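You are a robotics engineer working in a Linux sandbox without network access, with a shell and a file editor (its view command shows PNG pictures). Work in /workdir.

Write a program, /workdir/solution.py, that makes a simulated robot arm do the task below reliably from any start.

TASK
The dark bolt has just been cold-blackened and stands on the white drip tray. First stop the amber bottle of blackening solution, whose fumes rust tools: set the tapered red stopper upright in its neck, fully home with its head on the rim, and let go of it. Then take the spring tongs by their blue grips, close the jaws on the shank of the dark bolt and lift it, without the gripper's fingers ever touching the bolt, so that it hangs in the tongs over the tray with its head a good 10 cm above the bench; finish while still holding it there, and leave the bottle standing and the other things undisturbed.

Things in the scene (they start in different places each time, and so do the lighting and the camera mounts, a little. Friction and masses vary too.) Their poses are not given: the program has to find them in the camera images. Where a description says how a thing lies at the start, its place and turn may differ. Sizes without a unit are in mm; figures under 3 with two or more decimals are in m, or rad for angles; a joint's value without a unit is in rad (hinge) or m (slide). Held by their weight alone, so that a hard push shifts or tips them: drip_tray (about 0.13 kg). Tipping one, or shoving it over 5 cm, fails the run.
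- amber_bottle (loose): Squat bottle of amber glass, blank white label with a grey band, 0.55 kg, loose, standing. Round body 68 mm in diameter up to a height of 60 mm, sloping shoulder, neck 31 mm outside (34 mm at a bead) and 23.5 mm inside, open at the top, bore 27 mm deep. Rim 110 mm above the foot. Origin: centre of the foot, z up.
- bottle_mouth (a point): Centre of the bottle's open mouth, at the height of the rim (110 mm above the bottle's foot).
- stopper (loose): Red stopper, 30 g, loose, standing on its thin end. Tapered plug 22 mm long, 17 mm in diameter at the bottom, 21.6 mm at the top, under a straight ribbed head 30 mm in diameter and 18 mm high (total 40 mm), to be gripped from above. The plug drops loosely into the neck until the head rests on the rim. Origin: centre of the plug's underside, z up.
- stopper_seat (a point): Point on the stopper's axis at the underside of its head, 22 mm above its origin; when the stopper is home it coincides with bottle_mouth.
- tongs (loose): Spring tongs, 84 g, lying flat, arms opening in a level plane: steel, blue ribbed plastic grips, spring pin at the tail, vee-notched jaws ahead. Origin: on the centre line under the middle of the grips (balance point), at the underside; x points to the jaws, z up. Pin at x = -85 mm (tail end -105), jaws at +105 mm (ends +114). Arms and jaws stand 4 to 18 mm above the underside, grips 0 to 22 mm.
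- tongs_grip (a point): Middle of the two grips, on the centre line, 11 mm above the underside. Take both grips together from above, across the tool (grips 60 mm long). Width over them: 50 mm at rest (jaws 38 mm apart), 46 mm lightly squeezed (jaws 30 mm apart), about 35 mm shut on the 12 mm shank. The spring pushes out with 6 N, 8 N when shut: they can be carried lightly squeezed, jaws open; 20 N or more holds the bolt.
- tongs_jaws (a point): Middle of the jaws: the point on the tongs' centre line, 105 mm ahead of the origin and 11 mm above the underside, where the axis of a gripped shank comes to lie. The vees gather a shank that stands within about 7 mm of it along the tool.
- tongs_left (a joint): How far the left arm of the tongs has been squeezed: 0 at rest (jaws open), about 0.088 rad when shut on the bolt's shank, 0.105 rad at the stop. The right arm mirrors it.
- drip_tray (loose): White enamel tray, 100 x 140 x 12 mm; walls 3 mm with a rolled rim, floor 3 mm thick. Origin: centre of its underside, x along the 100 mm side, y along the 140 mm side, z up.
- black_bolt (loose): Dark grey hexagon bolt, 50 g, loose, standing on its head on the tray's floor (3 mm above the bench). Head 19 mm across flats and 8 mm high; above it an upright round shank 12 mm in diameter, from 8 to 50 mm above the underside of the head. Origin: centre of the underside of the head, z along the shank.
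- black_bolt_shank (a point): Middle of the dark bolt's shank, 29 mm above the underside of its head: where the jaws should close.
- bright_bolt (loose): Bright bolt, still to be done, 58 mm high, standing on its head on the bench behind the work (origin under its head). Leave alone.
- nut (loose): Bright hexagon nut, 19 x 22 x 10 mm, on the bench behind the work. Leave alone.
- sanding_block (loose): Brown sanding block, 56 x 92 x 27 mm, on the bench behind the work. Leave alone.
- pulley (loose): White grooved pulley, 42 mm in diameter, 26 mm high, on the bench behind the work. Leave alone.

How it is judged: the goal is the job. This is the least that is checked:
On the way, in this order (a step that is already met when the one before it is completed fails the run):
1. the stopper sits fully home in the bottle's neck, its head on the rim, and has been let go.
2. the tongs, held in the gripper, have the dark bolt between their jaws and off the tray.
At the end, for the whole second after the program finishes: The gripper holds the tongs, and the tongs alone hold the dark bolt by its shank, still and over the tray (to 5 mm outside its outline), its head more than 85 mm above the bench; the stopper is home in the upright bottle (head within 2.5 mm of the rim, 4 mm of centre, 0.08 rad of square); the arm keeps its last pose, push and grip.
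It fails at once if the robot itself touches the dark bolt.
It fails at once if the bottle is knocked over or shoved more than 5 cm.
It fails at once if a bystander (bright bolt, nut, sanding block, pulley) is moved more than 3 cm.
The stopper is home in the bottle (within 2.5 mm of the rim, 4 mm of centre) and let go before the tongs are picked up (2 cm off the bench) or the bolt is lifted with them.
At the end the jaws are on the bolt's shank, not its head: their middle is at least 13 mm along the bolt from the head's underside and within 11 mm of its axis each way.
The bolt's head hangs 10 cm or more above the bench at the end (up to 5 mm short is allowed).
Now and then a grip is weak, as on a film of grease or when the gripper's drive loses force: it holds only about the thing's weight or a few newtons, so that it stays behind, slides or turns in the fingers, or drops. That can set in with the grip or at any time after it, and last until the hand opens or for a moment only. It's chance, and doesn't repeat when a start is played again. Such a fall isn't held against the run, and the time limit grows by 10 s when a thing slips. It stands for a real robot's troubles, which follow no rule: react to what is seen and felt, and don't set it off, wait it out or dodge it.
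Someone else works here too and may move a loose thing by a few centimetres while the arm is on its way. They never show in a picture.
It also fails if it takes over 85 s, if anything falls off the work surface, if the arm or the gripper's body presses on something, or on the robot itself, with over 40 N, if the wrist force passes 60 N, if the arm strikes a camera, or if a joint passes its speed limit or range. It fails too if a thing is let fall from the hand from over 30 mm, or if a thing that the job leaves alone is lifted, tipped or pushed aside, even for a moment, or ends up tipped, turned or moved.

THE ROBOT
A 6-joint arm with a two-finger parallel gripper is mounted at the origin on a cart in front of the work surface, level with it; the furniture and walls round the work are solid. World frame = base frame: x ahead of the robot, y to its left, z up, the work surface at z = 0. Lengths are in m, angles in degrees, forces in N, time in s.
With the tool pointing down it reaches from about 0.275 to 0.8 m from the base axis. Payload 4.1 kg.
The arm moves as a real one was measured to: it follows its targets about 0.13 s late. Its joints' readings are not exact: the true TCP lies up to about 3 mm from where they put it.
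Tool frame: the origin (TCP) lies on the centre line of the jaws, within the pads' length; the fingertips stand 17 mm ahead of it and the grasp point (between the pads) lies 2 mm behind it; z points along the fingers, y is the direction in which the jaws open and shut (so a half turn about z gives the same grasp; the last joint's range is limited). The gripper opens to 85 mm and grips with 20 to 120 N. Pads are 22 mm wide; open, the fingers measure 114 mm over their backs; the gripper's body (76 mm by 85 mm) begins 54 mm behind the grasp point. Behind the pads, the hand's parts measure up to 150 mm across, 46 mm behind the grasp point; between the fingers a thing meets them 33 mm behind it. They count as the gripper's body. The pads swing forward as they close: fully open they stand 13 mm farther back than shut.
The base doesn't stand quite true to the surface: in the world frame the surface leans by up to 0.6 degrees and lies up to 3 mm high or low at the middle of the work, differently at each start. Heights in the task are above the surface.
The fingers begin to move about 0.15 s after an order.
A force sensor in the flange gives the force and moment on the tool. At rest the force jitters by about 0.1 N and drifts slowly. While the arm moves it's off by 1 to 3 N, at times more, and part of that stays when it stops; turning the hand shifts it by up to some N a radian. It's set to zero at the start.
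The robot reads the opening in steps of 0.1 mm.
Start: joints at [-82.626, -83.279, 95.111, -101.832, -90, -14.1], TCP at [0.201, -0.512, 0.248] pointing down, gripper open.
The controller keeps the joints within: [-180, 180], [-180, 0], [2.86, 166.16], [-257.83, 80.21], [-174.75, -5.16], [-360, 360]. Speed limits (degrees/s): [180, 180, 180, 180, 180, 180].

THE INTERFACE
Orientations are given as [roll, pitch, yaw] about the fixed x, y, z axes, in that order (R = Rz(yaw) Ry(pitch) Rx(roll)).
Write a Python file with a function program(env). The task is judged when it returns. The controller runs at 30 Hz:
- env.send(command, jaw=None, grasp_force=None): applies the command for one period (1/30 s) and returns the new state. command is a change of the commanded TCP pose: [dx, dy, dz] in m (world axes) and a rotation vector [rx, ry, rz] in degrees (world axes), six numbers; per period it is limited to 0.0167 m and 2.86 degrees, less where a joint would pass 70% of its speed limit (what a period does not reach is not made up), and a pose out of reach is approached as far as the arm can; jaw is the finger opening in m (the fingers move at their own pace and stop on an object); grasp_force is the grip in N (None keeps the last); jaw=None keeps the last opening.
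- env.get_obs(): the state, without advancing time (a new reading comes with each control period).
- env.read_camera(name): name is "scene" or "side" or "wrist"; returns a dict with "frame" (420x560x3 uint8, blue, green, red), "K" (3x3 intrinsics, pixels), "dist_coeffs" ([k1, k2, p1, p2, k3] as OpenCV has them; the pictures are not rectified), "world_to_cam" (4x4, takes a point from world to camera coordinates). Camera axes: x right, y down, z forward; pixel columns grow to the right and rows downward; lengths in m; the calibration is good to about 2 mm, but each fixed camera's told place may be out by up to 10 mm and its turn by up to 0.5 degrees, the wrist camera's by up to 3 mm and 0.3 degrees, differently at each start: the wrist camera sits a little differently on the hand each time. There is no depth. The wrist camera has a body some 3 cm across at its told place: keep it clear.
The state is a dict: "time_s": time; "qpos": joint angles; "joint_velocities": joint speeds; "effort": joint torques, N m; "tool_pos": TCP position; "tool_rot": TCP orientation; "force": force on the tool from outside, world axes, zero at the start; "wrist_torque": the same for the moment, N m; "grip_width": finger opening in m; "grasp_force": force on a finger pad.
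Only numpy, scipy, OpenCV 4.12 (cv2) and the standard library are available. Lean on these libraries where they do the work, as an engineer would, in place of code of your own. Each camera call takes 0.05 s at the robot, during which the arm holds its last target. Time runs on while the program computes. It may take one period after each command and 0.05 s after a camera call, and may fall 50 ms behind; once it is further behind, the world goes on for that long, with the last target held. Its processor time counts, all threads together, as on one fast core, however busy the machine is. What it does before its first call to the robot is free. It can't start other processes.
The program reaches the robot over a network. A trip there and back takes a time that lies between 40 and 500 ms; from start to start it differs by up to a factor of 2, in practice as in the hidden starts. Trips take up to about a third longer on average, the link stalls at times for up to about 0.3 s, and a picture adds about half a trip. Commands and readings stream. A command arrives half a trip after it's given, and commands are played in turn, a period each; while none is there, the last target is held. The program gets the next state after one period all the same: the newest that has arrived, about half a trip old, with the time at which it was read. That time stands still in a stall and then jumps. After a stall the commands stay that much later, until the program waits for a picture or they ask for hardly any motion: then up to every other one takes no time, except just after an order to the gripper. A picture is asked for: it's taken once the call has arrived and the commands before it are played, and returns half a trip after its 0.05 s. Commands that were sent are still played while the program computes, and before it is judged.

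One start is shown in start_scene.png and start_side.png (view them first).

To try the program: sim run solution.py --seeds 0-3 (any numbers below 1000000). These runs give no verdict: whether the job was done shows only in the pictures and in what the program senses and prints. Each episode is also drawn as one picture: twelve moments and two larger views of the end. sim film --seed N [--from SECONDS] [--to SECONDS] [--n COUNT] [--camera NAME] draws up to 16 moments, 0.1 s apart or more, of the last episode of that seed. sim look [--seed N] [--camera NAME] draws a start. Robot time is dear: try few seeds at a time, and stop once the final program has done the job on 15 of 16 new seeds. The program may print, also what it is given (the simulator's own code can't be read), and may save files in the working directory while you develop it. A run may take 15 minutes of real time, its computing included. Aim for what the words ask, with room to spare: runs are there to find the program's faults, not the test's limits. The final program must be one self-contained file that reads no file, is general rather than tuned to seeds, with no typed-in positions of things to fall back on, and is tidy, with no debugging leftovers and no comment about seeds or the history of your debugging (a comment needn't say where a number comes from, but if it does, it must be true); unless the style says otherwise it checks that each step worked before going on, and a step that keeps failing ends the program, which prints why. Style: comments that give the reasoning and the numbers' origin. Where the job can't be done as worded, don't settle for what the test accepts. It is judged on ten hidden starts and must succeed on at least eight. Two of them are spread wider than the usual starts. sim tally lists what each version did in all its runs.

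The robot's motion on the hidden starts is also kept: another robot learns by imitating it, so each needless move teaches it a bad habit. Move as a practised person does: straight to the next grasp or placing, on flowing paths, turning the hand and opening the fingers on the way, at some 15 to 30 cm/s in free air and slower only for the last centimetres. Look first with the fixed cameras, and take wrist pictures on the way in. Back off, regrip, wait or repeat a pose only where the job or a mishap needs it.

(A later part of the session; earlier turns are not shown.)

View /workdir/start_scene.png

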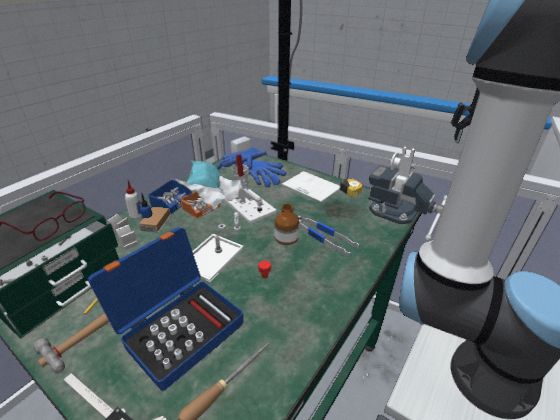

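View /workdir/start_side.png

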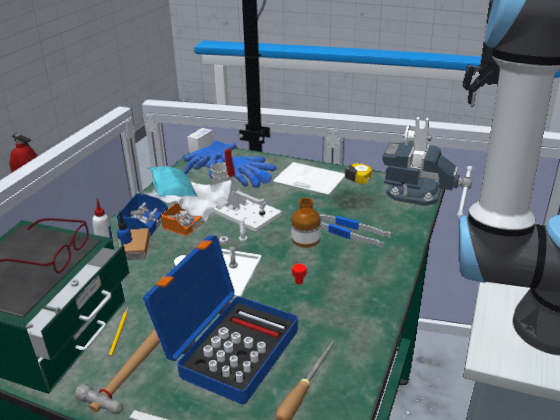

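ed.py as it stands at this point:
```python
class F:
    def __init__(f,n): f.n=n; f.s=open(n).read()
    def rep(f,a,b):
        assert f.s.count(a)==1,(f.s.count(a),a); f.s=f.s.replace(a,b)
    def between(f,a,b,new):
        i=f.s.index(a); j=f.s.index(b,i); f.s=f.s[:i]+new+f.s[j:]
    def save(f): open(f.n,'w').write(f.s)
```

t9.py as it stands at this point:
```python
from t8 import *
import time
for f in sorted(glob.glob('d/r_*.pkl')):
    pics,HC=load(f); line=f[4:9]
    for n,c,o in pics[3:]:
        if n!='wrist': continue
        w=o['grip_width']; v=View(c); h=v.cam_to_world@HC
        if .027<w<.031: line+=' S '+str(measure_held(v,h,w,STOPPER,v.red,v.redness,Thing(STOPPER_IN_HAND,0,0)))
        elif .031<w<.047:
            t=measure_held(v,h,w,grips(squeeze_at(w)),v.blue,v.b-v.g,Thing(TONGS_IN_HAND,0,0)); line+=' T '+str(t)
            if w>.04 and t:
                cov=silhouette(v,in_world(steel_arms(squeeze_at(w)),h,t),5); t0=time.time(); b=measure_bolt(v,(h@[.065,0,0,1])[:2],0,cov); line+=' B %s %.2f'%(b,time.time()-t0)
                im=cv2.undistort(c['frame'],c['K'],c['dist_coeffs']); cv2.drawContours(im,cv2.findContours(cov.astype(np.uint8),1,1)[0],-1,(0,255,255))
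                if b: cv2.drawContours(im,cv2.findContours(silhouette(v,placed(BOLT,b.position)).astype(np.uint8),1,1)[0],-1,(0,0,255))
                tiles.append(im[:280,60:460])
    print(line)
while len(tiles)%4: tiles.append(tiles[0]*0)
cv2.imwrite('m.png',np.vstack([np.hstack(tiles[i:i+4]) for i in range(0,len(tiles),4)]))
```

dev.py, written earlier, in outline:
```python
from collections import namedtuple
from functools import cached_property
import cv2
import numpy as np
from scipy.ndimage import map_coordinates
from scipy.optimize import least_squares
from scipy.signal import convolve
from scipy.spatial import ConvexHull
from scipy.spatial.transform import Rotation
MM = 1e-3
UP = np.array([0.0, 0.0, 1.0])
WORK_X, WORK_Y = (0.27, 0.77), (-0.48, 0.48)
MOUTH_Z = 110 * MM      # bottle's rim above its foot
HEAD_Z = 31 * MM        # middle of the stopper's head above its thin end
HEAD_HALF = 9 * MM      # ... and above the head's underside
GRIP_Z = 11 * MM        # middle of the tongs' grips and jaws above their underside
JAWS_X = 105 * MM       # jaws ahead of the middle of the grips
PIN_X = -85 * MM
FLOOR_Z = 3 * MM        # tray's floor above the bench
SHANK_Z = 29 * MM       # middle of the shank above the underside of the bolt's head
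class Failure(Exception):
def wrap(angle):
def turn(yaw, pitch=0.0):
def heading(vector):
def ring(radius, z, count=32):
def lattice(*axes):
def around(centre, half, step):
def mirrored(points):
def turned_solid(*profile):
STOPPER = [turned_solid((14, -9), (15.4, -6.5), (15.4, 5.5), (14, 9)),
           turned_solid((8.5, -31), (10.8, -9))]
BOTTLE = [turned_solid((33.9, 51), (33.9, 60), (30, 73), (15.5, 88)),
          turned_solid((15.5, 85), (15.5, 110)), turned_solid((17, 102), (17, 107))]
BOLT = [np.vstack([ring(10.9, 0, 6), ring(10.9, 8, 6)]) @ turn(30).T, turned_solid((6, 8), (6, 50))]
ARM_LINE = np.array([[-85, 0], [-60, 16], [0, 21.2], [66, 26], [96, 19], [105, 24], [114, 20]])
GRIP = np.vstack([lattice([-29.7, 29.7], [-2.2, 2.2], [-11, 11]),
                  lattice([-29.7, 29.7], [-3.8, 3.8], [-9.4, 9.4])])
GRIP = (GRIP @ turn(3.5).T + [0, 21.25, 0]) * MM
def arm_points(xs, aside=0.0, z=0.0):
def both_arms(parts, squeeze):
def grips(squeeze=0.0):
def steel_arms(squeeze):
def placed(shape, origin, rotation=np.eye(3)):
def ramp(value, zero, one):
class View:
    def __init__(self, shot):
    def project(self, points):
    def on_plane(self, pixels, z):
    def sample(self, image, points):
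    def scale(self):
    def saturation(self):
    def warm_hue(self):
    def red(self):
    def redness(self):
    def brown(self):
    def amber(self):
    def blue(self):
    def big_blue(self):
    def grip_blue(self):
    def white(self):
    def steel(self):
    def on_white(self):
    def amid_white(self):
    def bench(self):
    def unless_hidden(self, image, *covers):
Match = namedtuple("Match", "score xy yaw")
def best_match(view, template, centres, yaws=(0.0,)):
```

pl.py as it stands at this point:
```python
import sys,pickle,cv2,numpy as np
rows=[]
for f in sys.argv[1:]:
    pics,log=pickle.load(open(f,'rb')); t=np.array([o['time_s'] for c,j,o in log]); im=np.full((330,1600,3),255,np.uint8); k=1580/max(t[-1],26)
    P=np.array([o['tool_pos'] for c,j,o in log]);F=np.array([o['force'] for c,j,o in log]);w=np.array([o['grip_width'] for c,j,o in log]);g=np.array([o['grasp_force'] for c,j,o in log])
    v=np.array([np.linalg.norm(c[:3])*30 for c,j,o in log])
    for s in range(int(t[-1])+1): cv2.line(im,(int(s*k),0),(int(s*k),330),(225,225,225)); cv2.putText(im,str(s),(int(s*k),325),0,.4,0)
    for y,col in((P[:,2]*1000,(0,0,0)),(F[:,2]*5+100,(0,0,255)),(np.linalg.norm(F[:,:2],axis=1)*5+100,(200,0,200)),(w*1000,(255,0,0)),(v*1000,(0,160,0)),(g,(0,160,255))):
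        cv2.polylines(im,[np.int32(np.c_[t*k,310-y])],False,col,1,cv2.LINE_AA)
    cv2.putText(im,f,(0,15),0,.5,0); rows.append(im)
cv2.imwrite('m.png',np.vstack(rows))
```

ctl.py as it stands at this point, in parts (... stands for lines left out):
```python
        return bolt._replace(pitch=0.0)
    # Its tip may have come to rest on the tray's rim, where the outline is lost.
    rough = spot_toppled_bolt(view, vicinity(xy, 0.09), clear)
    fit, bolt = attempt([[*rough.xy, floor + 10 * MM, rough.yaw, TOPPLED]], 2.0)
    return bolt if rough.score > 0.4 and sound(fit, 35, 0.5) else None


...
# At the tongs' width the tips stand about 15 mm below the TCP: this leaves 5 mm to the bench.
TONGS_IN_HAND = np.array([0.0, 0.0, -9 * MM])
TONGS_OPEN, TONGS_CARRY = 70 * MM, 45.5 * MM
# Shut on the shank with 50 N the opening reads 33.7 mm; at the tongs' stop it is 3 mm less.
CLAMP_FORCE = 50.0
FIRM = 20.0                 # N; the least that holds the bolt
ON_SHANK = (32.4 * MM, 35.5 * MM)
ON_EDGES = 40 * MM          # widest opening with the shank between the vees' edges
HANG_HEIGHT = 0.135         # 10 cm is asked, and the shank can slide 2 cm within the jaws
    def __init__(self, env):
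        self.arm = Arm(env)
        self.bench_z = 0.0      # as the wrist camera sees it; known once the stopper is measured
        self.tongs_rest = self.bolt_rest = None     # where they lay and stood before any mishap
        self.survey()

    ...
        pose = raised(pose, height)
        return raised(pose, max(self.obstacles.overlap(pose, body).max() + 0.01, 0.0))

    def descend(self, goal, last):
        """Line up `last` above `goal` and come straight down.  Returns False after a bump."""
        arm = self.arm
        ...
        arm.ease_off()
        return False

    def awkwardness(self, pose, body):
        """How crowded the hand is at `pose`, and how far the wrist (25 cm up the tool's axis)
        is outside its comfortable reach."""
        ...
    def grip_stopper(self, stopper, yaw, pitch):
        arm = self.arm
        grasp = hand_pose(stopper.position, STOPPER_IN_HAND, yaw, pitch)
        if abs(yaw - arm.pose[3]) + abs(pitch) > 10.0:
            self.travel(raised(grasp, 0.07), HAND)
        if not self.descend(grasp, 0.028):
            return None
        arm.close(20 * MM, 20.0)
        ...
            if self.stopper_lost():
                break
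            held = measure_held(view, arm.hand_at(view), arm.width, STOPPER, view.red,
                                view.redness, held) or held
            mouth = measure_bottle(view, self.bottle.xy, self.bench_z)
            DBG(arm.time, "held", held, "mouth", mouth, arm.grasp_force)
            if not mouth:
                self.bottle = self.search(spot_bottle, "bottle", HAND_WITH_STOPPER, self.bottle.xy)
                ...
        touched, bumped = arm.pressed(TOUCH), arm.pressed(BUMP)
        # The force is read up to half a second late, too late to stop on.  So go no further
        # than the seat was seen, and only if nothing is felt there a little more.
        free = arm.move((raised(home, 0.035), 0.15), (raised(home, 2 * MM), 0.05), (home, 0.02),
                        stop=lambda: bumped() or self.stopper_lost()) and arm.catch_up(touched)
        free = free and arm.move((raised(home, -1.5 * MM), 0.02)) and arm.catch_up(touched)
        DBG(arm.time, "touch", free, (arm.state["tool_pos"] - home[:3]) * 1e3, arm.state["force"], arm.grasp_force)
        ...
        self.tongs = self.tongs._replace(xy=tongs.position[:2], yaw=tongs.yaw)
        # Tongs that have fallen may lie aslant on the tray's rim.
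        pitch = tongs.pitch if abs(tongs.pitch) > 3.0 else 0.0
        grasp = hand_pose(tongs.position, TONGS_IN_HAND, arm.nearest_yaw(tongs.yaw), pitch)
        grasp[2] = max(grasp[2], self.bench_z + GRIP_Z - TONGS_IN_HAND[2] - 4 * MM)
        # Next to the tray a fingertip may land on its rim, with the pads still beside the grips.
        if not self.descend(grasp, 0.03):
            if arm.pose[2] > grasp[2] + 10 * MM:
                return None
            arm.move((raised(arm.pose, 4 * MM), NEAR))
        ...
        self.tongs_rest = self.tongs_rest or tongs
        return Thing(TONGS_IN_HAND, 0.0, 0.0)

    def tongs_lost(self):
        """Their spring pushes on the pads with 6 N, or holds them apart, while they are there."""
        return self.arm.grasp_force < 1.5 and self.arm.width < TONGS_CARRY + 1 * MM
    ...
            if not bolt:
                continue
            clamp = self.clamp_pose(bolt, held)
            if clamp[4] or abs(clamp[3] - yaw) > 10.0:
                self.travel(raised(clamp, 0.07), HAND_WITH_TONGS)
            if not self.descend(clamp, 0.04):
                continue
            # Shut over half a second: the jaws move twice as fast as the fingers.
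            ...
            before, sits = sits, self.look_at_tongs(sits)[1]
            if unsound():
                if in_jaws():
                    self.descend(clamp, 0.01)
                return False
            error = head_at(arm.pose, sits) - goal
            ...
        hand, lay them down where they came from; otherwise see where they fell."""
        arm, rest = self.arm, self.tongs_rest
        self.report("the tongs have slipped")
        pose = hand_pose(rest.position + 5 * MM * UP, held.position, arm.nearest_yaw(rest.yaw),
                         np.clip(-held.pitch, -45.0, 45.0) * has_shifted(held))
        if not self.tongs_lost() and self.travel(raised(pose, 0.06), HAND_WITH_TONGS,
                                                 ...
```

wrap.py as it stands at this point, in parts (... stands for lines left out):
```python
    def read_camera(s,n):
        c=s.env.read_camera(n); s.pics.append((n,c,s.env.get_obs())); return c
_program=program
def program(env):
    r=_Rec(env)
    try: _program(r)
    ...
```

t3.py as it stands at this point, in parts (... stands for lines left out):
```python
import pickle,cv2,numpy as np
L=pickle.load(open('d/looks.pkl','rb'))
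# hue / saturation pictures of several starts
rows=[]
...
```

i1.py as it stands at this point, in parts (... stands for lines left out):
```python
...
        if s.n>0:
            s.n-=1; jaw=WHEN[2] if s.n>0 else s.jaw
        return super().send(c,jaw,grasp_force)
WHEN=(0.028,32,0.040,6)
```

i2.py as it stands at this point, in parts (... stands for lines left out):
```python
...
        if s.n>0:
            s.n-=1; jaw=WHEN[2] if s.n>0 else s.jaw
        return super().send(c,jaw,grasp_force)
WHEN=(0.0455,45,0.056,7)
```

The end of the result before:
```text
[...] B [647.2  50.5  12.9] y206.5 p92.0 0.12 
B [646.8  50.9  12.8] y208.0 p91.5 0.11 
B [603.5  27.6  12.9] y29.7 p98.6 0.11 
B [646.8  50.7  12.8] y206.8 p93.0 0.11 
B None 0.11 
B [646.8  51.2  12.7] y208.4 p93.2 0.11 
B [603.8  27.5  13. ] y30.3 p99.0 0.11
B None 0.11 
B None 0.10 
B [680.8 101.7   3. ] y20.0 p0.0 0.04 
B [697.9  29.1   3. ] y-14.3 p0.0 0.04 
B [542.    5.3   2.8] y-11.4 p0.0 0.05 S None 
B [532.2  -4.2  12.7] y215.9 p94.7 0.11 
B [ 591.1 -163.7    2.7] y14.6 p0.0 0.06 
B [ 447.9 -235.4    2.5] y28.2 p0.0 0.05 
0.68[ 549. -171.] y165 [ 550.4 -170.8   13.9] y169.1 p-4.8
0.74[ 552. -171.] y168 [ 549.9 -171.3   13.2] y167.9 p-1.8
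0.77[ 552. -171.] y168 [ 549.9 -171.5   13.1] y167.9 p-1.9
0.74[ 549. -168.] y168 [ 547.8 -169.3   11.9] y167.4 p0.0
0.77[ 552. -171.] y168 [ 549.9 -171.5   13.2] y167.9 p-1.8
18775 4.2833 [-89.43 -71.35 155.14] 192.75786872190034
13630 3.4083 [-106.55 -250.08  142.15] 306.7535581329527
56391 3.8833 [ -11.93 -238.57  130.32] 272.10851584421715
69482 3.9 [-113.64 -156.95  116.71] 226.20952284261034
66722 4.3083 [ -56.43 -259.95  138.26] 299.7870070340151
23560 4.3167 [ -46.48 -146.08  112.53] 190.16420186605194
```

```bash
cd /workdir; python3 - <<'E'
from ed import F
f=F('ctl.py')
f.rep('''    fit, bolt = attempt([[*rough.xy, floor + 10 * MM, rough.yaw, TOPPLED]], 2.0)
''','''    tip = rough.xy + 50 * MM * turn(rough.yaw)[:2, 0]
    fit, bolt = attempt([[*rough.xy, floor + 10 * MM, rough.yaw, TOPPLED],
                         [*tip, floor + 10 * MM, rough.yaw + 180, TOPPLED]], 2.0)
''')
f.between("        pose = hand_pose(rest.position + 5 * MM * UP","def program",'''        for _ in self.attempts("lay the tongs down"):
            if self.tongs_lost():
                arm.release(TONGS_OPEN)
                self.tongs = self.search(spot_tongs, "tongs")
                return False
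            pose = hand_pose(rest.position + 5 * MM * UP, held.position, arm.nearest_yaw(rest.yaw),
                             np.clip(-held.pitch, -45.0, 45.0) * has_shifted(held))
            if self.travel(raised(pose, 0.06), HAND_WITH_TONGS, stop=self.tongs_lost):
                self.descend(pose, 0.03)
                arm.release(TONGS_OPEN)
                self.tongs = self.tongs._replace(xy=rest.position[:2], yaw=rest.yaw)
                return False
            held = self.look_at_tongs(held)[1]


''')
f.save()
E
cat vis.py ctl.py wrap.py > dev.py; python3 t9.py | grep 66363 | grep -o 'B [^T]*'; cat > t12.py <<'E'
from dev import *
import pickle
L=pickle.load(open('d/looks.pkl','rb'));R=[]
for s in L:
    r=[]
    for n in('scene','side'):
        v=View(L[s][n]);st,b,t,k=[f(v) for f in(spot_stopper,spot_bottle,spot_tongs,spot_bolt_on_tray)]
        r.append((min(b.score,t.score),((b.xy-t.xy)@turn(t.yaw)[:2,:2]*1e3).round(),round(np.linalg.norm(b.xy-st.xy)*1e3),round(np.linalg.norm(b.xy-k.xy)*1e3),round(np.linalg.norm(st.xy-k.xy)*1e3)))
    R.append((s,*max(r,key=lambda x:x[0])))
for r in sorted(R,key=lambda r:np.linalg.norm(r[2]))[:14]: print(r)
print(sorted((r[3],r[0]) for r in R)[:5],sorted((r[4],r[0]) for r in R)[:5],sorted((r[5],r[0]) for r in R)[:5])
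E
python3 t12.py
```

```text
B [665.3  53.7   2.2] y5.2 p0.0 0.05 S None 
B [647.   50.7  12.8] y206.9 p92.6 0.11 
B [647.2  50.5  12.9] y206.5 p92.0 0.14 
B [646.8  50.9  12.8] y208.0 p91.5 0.14 
B [646.7  50.6  12.7] y207.1 p93.9 0.14 
B [646.8  50.7  12.8] y206.8 p93.0 0.13 
B None 0.13 
B [646.8  51.2  12.7] y208.4 p93.2 0.13 
B [647.   51.4  12.7] y209.1 p92.3 0.12
(12, 0.6772642349412329, array([-15., -45.]), 250, 343, 132)
(16, 0.9019563761214164, array([ 45., -75.]), 516, 217, 312)
(14, 0.9106336386187608, array([34., 84.]), 286, 277, 187)
(35, 0.9172047323311229, array([-9., 93.]), 320, 243, 160)
(19, 0.9016576271074412, array([41., 87.]), 361, 216, 176)
(22, 0.6417317726297526, array([-16.,  98.]), 148, 199, 102)
(32, 0.7892679837882443, array([16., 99.]), 212, 247, 99)
(9, 0.9205871051727637, array([  19., -103.]), 336, 357, 136)
(28, 0.9380727400894169, array([ 76., -82.]), 181, 292, 313)
(44, 0.9309947196953303, array([-64.,  95.]), 334, 377, 157)
(33, 0.6971565115406633, array([-83., -79.]), 379, 381, 119)
(7, 0.8682995787331079, array([ 78., -84.]), 343, 226, 132)
(8, 0.9328580865973721, array([-73., -91.]), 184, 296, 354)
(24, 0.7888208796162269, array([   8., -119.]), 246, 195, 223)
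[(78, 42), (82, 10), (83, 4), (98, 21), (106, 17)] [(152, 34), (152, 37), (155, 45), (156, 4), (174, 11)] [(95, 13), (99, 32), (102, 22), (116, 20), (119, 33)]
```

```bash
cd /workdir; sim run dev.py --seeds 12,35,42 | tee o.txt; python3 pl.py $(grep -o 'd/r_.*pkl' o.txt)
```

View /workdir/m.png

```text
seed 12: ran (28.03 s, 0.6 s of it while the program computed)
  peaks (forces smoothed over 0.04 s; joint_speed as a share of its limit): {'wrist_N': 17.02, 'joint_speed': 0.28}
  printed:
    rough 1.00[534.  -4.] y0 1.00[ 475. -280.] y-70 0.82[ 444. -198.] y21 0.89[660.  60.] y165 [0.662 0.024]
    5.0500 stopper [538.7  -3.6  32.6] y3.1 p0.0
    6.8167 closed 0.0289 19.5840
    9.1417 held [ -0.1  -0.2 -12.4] y-0.1 p0.1 mouth [ 470.  -274.7  112. ] y0.0 p0.0 19.7816
    12.0000 touch False [ 0.0863 -0.076   0.1169] [-0.4712 -1.3122  4.5047] 20.1002
    13.6833 home [-0.0004 -0.0001 -0.0007] (106, 0.9464285714285714)
     13.7 s  the stopper is home
    14.9833 tongs [ 446.  -189.9   12.1] y22.1 p0.0
     16.4 s  bumped into something on the way down
    17.8750 tongs [ 446.2 -189.9   12.4] y22.2 p-0.1
    20.0917 closed 0.0457 7.2515
    22.4417 held [-1.2 -0.2 -9.2] y-0.3 p-2.6 0.0456 5.8233
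    22.4417 bolt [665.1  27.5   4. ] y-2.6 p0.0
    24.7333 clamped 0.0334 49.9487
    26.5167 held [ -2.4  -0.2 -11.2] y-0.5 p-4.2 0.0334 49.7784
     26.5 s  the bolt hangs in the tongs over the tray
    d/r_84103.pkl
seed 35: ran (24.58 s, 0.47 s of it while the program computed)
  peaks (forces smoothed over 0.04 s; joint_speed as a share of its limit): {'wrist_N': 14.88, 'joint_speed': 0.28}; upsets: ['stopper was moved 22 mm at 3.7 s']
  printed:
    rough 1.00[458.  68.] y0 1.00[ 485. -260.] y-53 0.91[ 390. -228.] y252 0.93[590. -10.] y15 [ 0.584 -0.024]
    4.8833 stopper [461.6  66.6  29.5] y5.6 p0.0
    6.6417 closed 0.0290 20.8584
    9.0583 held [  0.1  -0.9 -12. ] y-0.1 p0.7 mouth [ 487.6 -246.1  107.2] y0.0 p0.0 20.6228
    11.3167 touch False [ 0.0609 -0.0574 -0.0716] [-1.6125  1.1024  4.3383] 20.9488
    12.9167 home [ 0.0004  0.0002 -0.0012] (106, 0.9636363636363636)
     12.9 s  the stopper is home
    14.2083 tongs [ 391.3 -202.9    7.9] y251.4 p0.2
    16.3917 closed 0.0457 7.1262
    19.1417 held [ 0.7 -1.1 -7.3] y-0.3 p-1.5 0.0456 6.0939
    19.1417 bolt [584.2  -9.5   1.1] y-17.4 p0.0
    21.4083 clamped 0.0339 50.5381
    23.1333 held [ -1.3  -0.8 -12.1] y-0.5 p-2.0 0.0339 50.3854
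     23.1 s  the bolt hangs in the tongs over the tray
    d/r_96885.pkl
seed 42: ran (22.72 s, 0.51 s of it while the program computed)
  peaks (forces smoothed over 0.04 s; joint_speed as a share of its limit): {'wrist_N': 10.97, 'joint_speed': 0.4}
  printed:
    rough 1.00[530.  68.] y0 1.00[615.  70.] y-55 0.89[468. -81.] y93 0.79[ 580. -220.] y0 [ 0.58  -0.202]
    4.9667 stopper [525.2  72.1  33.9] y-0.8 p0.0
    6.7000 closed 0.0289 20.3611
    8.5083 held [  0.5   0.7 -14.9] y-0.1 p0.5 mouth [605.7  80.6 112.8] y0.0 p0.0 23.1087
    10.0583 touch False [-0.0619  0.0049  0.6038] [-1.5566  0.1821  3.288 ] 23.4796
    11.5583 home [-0.0004 -0.0003 -0.0005] (106, 0.9636363636363636)
     11.6 s  the stopper is home
    13.4917 tongs [458.6 -66.   12.8] y95.5 p-0.1
    15.3667 closed 0.0457 7.3654
    17.3583 held [-1.3  0.8 -9.2] y-0.1 p-3.5 0.0456 5.8930
    17.3583 bolt [ 574.3 -193.5    5.2] y12.2 p0.0
    19.6083 clamped 0.0336 49.7224
    21.3000 held [ -2.6   0.9 -11.6] y-0.1 p-3.8 0.0336 49.7540
     21.3 s  the bolt hangs in the tongs over the tray
    d/r_77901.pkl
seed 12 drawn, picture: /workdir/pics/film_19_12.png
seed 35 drawn, picture: /workdir/pics/film_19_35.png
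seed 42 drawn, picture: /workdir/pics/film_19_42.png
3 run
```

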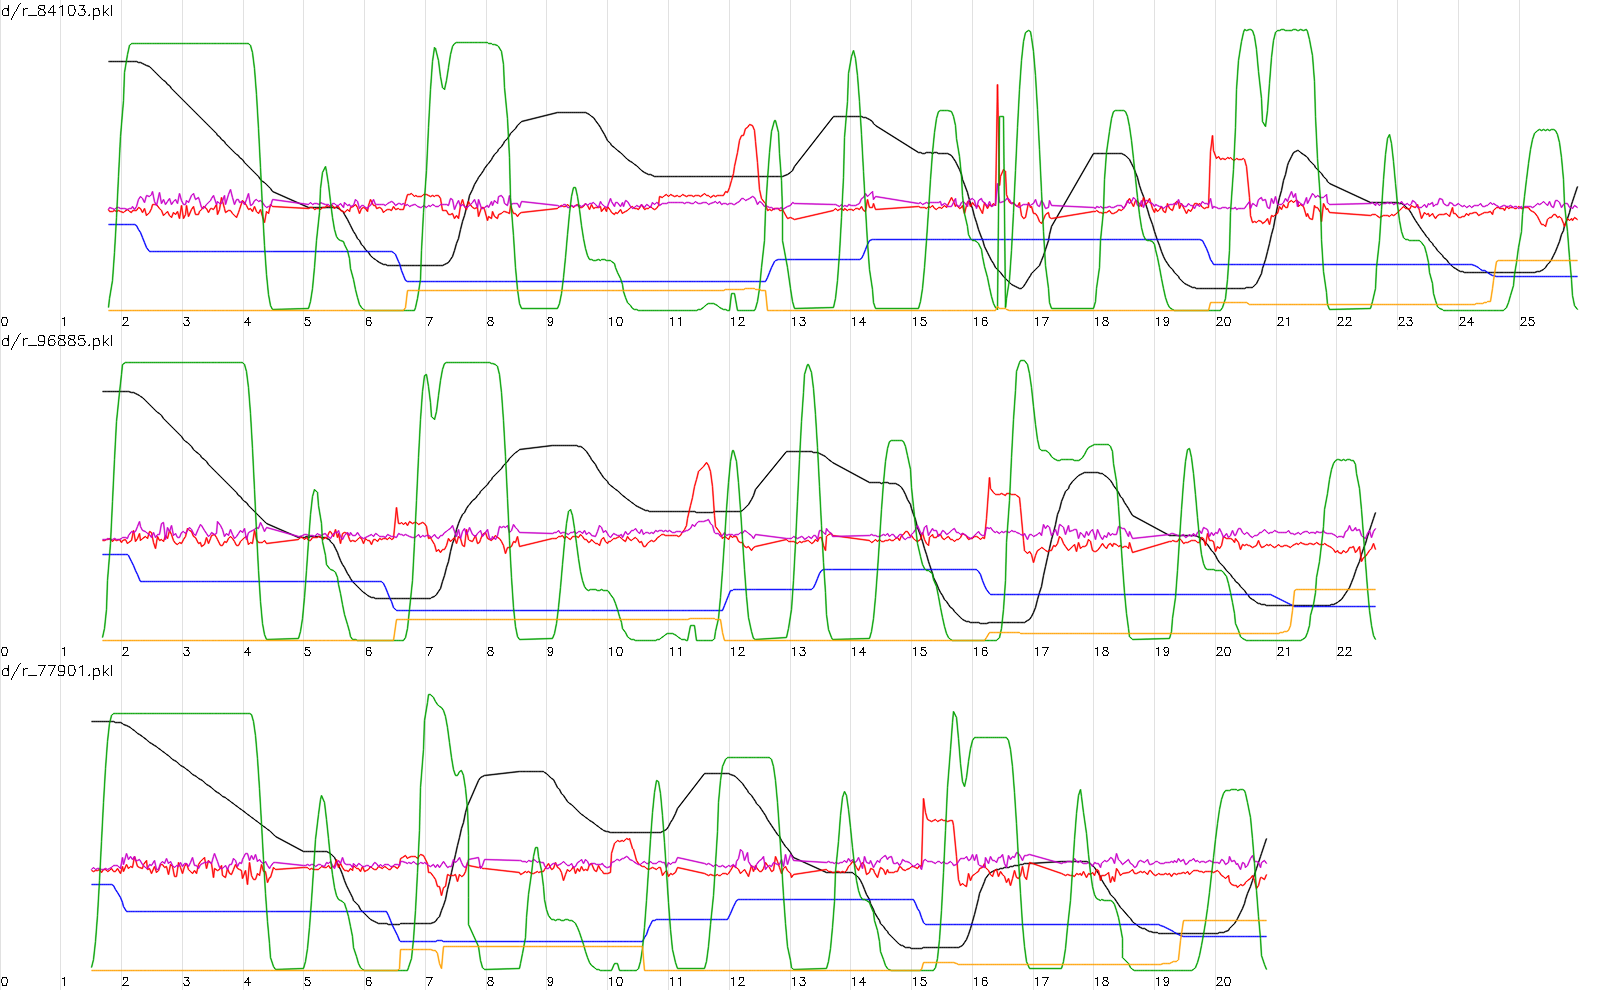

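```bash
cd /workdir; python3 - <<'E'
from ed import F
f=F('ctl.py')
f.between("    def descend(","    def awkwardness",'''    def descend(self, goal, last, body, speed=NEAR):
        """Line up `last` above `goal` and come straight down.  Returns False after a bump."""
        arm = self.arm
        if np.abs(goal - arm.pose)[3:].max() > 12.0:
            self.travel(raised(goal, 0.07), body)
        above = raised(goal, last)
        # A large correction is made before most of the descent, not during it.
        if np.linalg.norm((goal - arm.pose)[:2]) > 0.06:
            above[2] = max(above[2], arm.pose[2] - 0.01)
        if arm.move(([above, raised(goal, last)], 0.2), (goal, speed), stop=arm.pressed(BUMP)):
            return True
        self.report("bumped into something on the way down")
        arm.ease_off()
        return False

''')
f.rep('''            self.descend(pose, 0.03)
        arm.release(STOPPER_OPEN)''','''            self.descend(pose, 0.03, HAND_WITH_STOPPER)
        arm.release(STOPPER_OPEN)''')
f.rep('''        if abs(yaw - arm.pose[3]) + abs(pitch) > 10.0:
            self.travel(raised(grasp, 0.07), HAND)
        if not self.descend(grasp, 0.028):''','''        if not self.descend(grasp, 0.028, HAND):''')
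f.rep('''            if clamp[4] or abs(clamp[3] - yaw) > 10.0:
                self.travel(raised(clamp, 0.07), HAND_WITH_TONGS)
            if not self.descend(clamp, 0.04):''','''            if not self.descend(clamp, 0.04, HAND_WITH_TONGS):''')
f.rep("self.descend(clamp, 0.01)","self.descend(clamp, 0.01, HAND_WITH_TONGS)")
f.rep("                self.descend(pose, 0.03)\n","                self.descend(pose, 0.03, HAND_WITH_TONGS)\n")
f.rep('''        grasp = hand_pose(tongs.position, TONGS_IN_HAND, arm.nearest_yaw(tongs.yaw), pitch)
''','''        aside = self.room_for_knuckle(tongs)
        grasp = hand_pose(tongs.position, TONGS_IN_HAND + [0.0, self.middle_y + aside, 0.0],
                          arm.nearest_yaw(tongs.yaw), pitch)
''')
f.rep("        if not self.descend(grasp, 0.03):\n","        if not self.descend(grasp, 0.035, HAND, NEAR / 2 if aside else NEAR):\n")
f.rep('''    def tongs_lost(self):''','''    def room_for_knuckle(self, tongs):
        """How far off the hand's middle to take the tongs if the bottle stands beside them.
        A knuckle stands 33 mm outside its pad, at the height of the bottle's shoulder; the near
        pad can give up all but 2.5 mm of its gap to the grip, which is 26 mm from the middle."""
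        along, across = (self.obstacles.bottle_xy - tongs.position[:2]) @ turn(tongs.yaw)[:2, :2]
        gap = np.hypot(max(abs(along) - 15 * MM, 0.0), abs(across) - TONGS_OPEN / 2 - 33 * MM)
        return np.sign(across) * np.clip(40 * MM - gap, 0.0, TONGS_OPEN / 2 - 28.5 * MM)

    def tongs_lost(self):''')
f.rep("        self.tongs_rest = self.bolt_rest","        self.middle_y = 0.0     # where that camera sees the middle between the pads\n        self.tongs_rest = self.bolt_rest")
f.rep('''                                view.redness, held) or held
''','''                                view.redness, held) or held
            self.middle_y = held.position[1]
''')
f.rep("(home, 0.02),\n","\n                        (raised(home, -0.3 * MM), 0.02),\n")
f.s=f.s.replace("0.05), \n","0.05),\n")
f.rep("ON_SHANK = (32.4 * MM","ON_SHANK = (31.6 * MM")
f.rep("at the tongs' stop it is 3 mm less","with empty jaws it reads 29.3 mm")
f.save()
E
cat vis.py ctl.py wrap.py > dev.py
mk(){ (cat dev.py inj.py; echo "WHEN=$2") > $1; }
mk i1.py "(0.028,32,0.040,6)"; mk i2.py "(0.0455,45,0.056,7)";  mk i3.py "(0.020,38,0.036,5)"
sim run dev.py --seeds 12; sim run i1.py --seeds 5; sim run i2.py --seeds 8; sim run i3.py --seeds 9,20,22
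```

```text
seed 12: ran (24.68 s, 0.61 s of it while the program computed)
  peaks (forces smoothed over 0.04 s; joint_speed as a share of its limit): {'wrist_N': 11.04, 'joint_speed': 0.28}
  printed:
    rough 1.00[534.  -4.] y0 1.00[ 475. -280.] y-70 0.82[ 444. -198.] y21 0.89[660.  60.] y165 [0.662 0.024]
    5.0583 stopper [538.7  -3.6  32.6] y1.6 p0.0
    6.8333 closed 0.0289 19.5838
    9.1500 held [ -0.1  -0.2 -12.4] y-0.1 p0.1 mouth [ 470.  -274.7  112. ] y0.0 p0.0 19.7815
    10.9167 touch False [-0.0015  0.0171  0.0813] [-0.8263 -1.4247  3.9988] 20.0932
    12.5333 home [-0.0005  0.     -0.0006] (105, 0.9375)
     12.5 s  the stopper is home
    13.9500 tongs [ 445.9 -189.9   12. ] y22.2 p0.0
    16.7583 closed 0.0457 7.9079
    19.1167 held [ -2.6  -0.3 -11.2] y2.9 p-1.3 0.0456 6.4558
    19.1167 bolt [665.1  27.5   4. ] y-2.6 p0.0
    21.3750 clamped 0.0339 48.4651
    23.1667 held [ -3.9   0.1 -12.9] y3.0 p-1.4 0.0339 48.4484
     23.2 s  the bolt hangs in the tongs over the tray
    d/r_84103.pkl
seed 12 drawn, picture: /workdir/pics/film_20_12.png
1 run
seed 5: ran (32.52 s, 0.77 s of it while the program computed)
  peaks (forces smoothed over 0.04 s; joint_speed as a share of its limit): {'wrist_N': 11.15, 'joint_speed': 0.33}
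  printed:
    rough 1.00[466.  56.] y0 0.94[ 560. -245.] y-54 0.92[ 477. -102.] y258 0.84[670.  30.] y0 [0.666 0.054]
    5.0500 stopper [458.6  59.6  29.4] y-6.1 p0.0
    6.8583 closed 0.0290 20.2387
    9.2833 held [ -0.   -1.  -12.3] y-0.0 p1.0 mouth [ 559.1 -258.8  105. ] y0.0 p0.0 20.0377
    11.0167 touch False [-0.0296  0.0132  0.5943] [-0.3104  0.4119  7.1646] 20.6203
    12.6417 home [ 0.0003  0.0007 -0.001 ] (108, 0.9557522123893806)
     12.6 s  the stopper is home
    14.3417 tongs [466.4 -94.2   7.8] y258.6 p0.5
    16.3167 closed 0.0457 7.3296
    19.1250 held [ 0.1 -1.2 -9. ] y-0.2 p-1.1 0.0456 5.8390
    19.1250 bolt [665.1  54.    0.6] y3.1 p0.0
    21.4083 clamped 0.0336 49.8044
    INJECT 21.9333
    23.0667 held [ -5.8  -0.1 -19. ] y0.2 p1.4 0.0293 49.7161
     23.1 s  the bolt is not in the jaws
    24.7000 held [-0.2 -1.2 -9.4] y-0.3 p-1.7 0.0456 5.8417
    24.7000 bolt [647.3  51.5  11.2] y210.8 p92.3
     24.7 s  the bolt has toppled
    27.9417 clamped 0.0363 49.8234
    29.9000 held [  0.7  -1.3 -10. ] y-0.9 p-10.5 0.0363 50.0297
    31.0000 held [ 0.7 -1.3 -9.9] y-0.9 p-11.1 0.0363 50.0316
     31.0 s  the bolt hangs in the tongs over the tray
    d/r_66363.pkl
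seed 5 drawn, picture: /workdir/pics/film_21_5.png
1 run
seed 8: ran (30.11 s, 1.17 s of it while the program computed)
  peaks (forces smoothed over 0.04 s; joint_speed as a share of its limit): {'wrist_N': 10.26, 'joint_speed': 0.39}; upsets: ['stopper was moved 16 mm at 4.3 s']
  printed:
    rough 1.00[418. 104.] y0 0.96[580.  20.] y-53 0.89[522. -84.] y186 0.86[ 470. -250.] y15 [ 0.46  -0.258]
    5.0917 stopper [421.6 125.6  30.6] y1.6 p0.0
    6.7917 closed 0.0289 21.0148
    8.6917 held [  0.4   0.7 -12. ] y-0.0 p0.3 mouth [572.2  29.7 108.6] y0.0 p0.0 20.7722
    10.3083 touch False [-0.028   0.0008  0.6048] [-1.6924  7.1109  7.5431] 21.4750
    11.8333 home [ 0.0008  0.0001 -0.0007] (102, 0.9107142857142857)
     11.8 s  the stopper is home
    13.3667 tongs [511.3 -68.5  10.4] y186.4 p0.2
    15.3250 closed 0.0457 6.9565
    INJECT 16.025
    17.0000 held None 0.0454 0.0000
     17.0 s  the tongs have slipped
     17.3 s  looking for the tongs
    18.9250 tongs [ 552.  -171.4   13.3] y166.0 p-1.7
    20.8417 closed 0.0456 6.4931
    22.2833 held [ -3.7   2.1 -11.9] y0.6 p-2.4 0.0456 6.3939
    22.2833 bolt [ 455.5 -248.4    2.3] y26.5 p0.0
    24.6083 clamped 0.0337 49.1583
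    26.2917 held [-0.7  0.1 -5.7] y-1.2 p-12.1 0.0337 49.2399
    27.4083 held [-0.4 -0.3 -1.3] y0.0 p2.6 0.0337 49.2327
    28.5250 held [-0.4 -0.3 -1.1] y0.2 p3.5 0.0337 49.2428
     28.5 s  the bolt hangs in the tongs over the tray
    d/r_23560.pkl
seed 8 drawn, picture: /workdir/pics/film_22_8.png
1 run
seed 9: ran (30.28 s, 0.54 s of it while the program computed)
  peaks (forces smoothed over 0.04 s; joint_speed as a share of its limit): {'wrist_N': 9.79, 'joint_speed': 0.23}; upsets: ['stopper was moved 22 mm at 4.2 s']
  printed:
    rough 1.00[510.  40.] y0 1.00[ 455. -300.] y-54 0.91[ 480. -198.] y333 0.87[660. -10.] y15 [0.644 0.002]
    5.0167 stopper [500.9  17.5  30.6] y3.8 p0.0
    6.8500 closed 0.0289 21.2524
    INJECT 7.25
      8.1 s  the stopper has slipped
      8.4 s  looking for the stopper
    10.5333 stopper [497.2  -6.2  30.4] y5.7 p0.0
    12.3083 closed 0.0289 19.7763
    14.5917 held [  0.   -1.7 -11.9] y0.0 p0.4 mouth [ 463.9 -312.7  110.4] y0.0 p0.0 19.7822
    17.6417 touch False [ 0.0933 -0.0743 -0.7795] [-0.2789  1.5833  2.7374] 21.3587
    19.2833 home [-0.0005  0.0002 -0.0009] (107, 0.963963963963964)
     19.3 s  the stopper is home
    20.8083 tongs [ 484.2 -200.8   10.5] y334.1 p-0.3
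    22.7833 closed 0.0457 6.9843
    24.8833 held [-1.5 -1.7 -8.6] y-0.1 p-1.7 0.0456 5.8595
    24.8833 bolt [653.9  -7.5   1.9] y-7.0 p0.0
    27.0667 clamped 0.0336 49.6555
    28.8333 held [ -3.   -1.5 -11.4] y-0.3 p-3.0 0.0336 49.7683
     28.8 s  the bolt hangs in the tongs over the tray
    d/r_99054.pkl
seed 20: ran (27.92 s, 0.61 s of it while the program computed)
  peaks (forces smoothed over 0.04 s; joint_speed as a share of its limit): {'wrist_N': 10.63, 'joint_speed': 0.38}; upsets: ['stopper was moved 26 mm at 3.5 s']
  printed:
    rough 1.00[466. -32.] y0 0.97[ 525. -280.] y-52 0.94[ 396. -270.] y81 0.84[590. -40.] y0 [ 0.584 -0.056]
    4.7333 stopper [448.5  -6.7  30.9] y-1.8 p0.0
    6.5000 closed 0.0289 20.1771
    INJECT 6.9583
      7.7 s  the stopper has slipped
      8.0 s  looking for the stopper
    9.9083 stopper [459.8 -43.1  31. ] y5.2 p0.0
    11.6333 closed 0.0289 19.7497
    13.7417 held [  0.4  -0.5 -12.1] y-0.1 p0.7 mouth [ 531. -268.  112.] y0.0 p0.0 19.7745
    15.4667 touch False [-0.0125  0.0167  0.033 ] [-2.0112 -7.0896  4.3517] 20.0452
    17.0000 home [-0.0005 -0.0007 -0.0011] (106, 0.954954954954955)
     17.0 s  the stopper is home
    18.5583 tongs [ 400.3 -252.    11.1] y82.2 p-0.1
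    20.5000 closed 0.0457 7.0787
    22.5667 held [-0.4 -0.6 -8.4] y-0.1 p-2.0 0.0456 5.9118
    22.5667 bolt [585.  -43.5   2.8] y15.4 p0.0
    24.7833 clamped 0.0336 49.6924
    26.4833 held [ -2.   -0.5 -11.2] y-0.2 p-2.6 0.0336 49.7558
     26.5 s  the bolt hangs in the tongs over the tray
    d/r_86558.pkl
seed 22: ran (42.57 s, 0.88 s of it while the program computed)
  peaks (forces smoothed over 0.04 s; joint_speed as a share of its limit): {'wrist_N': 10.78, 'joint_speed': 0.46}
  printed:
    rough 0.91[542. -24.] y0 0.66[ 555. -170.] y-69 0.91[ 447. -159.] y258 0.91[630.  20.] y0 [0.63 0.02]
    5.1250 stopper [551.7 -26.3  28.5] y-2.7 p0.0
    6.8917 closed 0.0289 20.6446
    INJECT 7.3167
      8.1 s  the stopper has slipped
      8.3 s  looking for the stopper
    10.2583 stopper [571.3 -87.1  12.2] y116.3 p-73.5
    11.4917 stopper [571.6 -87.   12.2] y116.4 p-73.5
     11.5 s  the stopper lies where the hand cannot lean
    15.8000 closed 0.0289 23.3717
    19.9583 stopper [460.8  -1.7  13. ] y90.4 p-73.5
     20.0 s  the stopper lies on its side
    22.7417 closed 0.0289 23.0615
    25.8250 held [  0.7  -0.4 -15.3] y0.6 p-33.7 mouth [ 566.4 -177.9  105.7] y0.0 p0.0 22.9874
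    27.5917 touch False [0.0959 0.0411 0.6766] [0.2777 2.3685 6.5276] 23.4759
    29.7000 home [-0.0002 -0.0001 -0.0001] (111, 0.9823008849557522)
     29.7 s  the stopper is home
    31.7250 tongs [ 459.7 -162.2    7.9] y259.3 p-0.5
    34.2333 closed 0.0457 7.2084
    37.0500 held [-1.4 -0.7 -8.5] y-1.1 p-2.2 0.0456 5.9417
    37.0500 bolt [650.1   7.9  -0.1] y-1.5 p0.0
    39.2667 clamped 0.0337 49.7872
    41.0583 held [ -3.3  -0.7 -12.1] y-1.3 p-2.9 0.0337 49.6481
     41.1 s  the bolt hangs in the tongs over the tray
    d/r_39296.pkl
seed 9 drawn, picture: /workdir/pics/film_25_9.png
seed 20 drawn, picture: /workdir/pics/film_25_20.png
seed 22 drawn, picture: /workdir/pics/film_25_22.png
3 run
```

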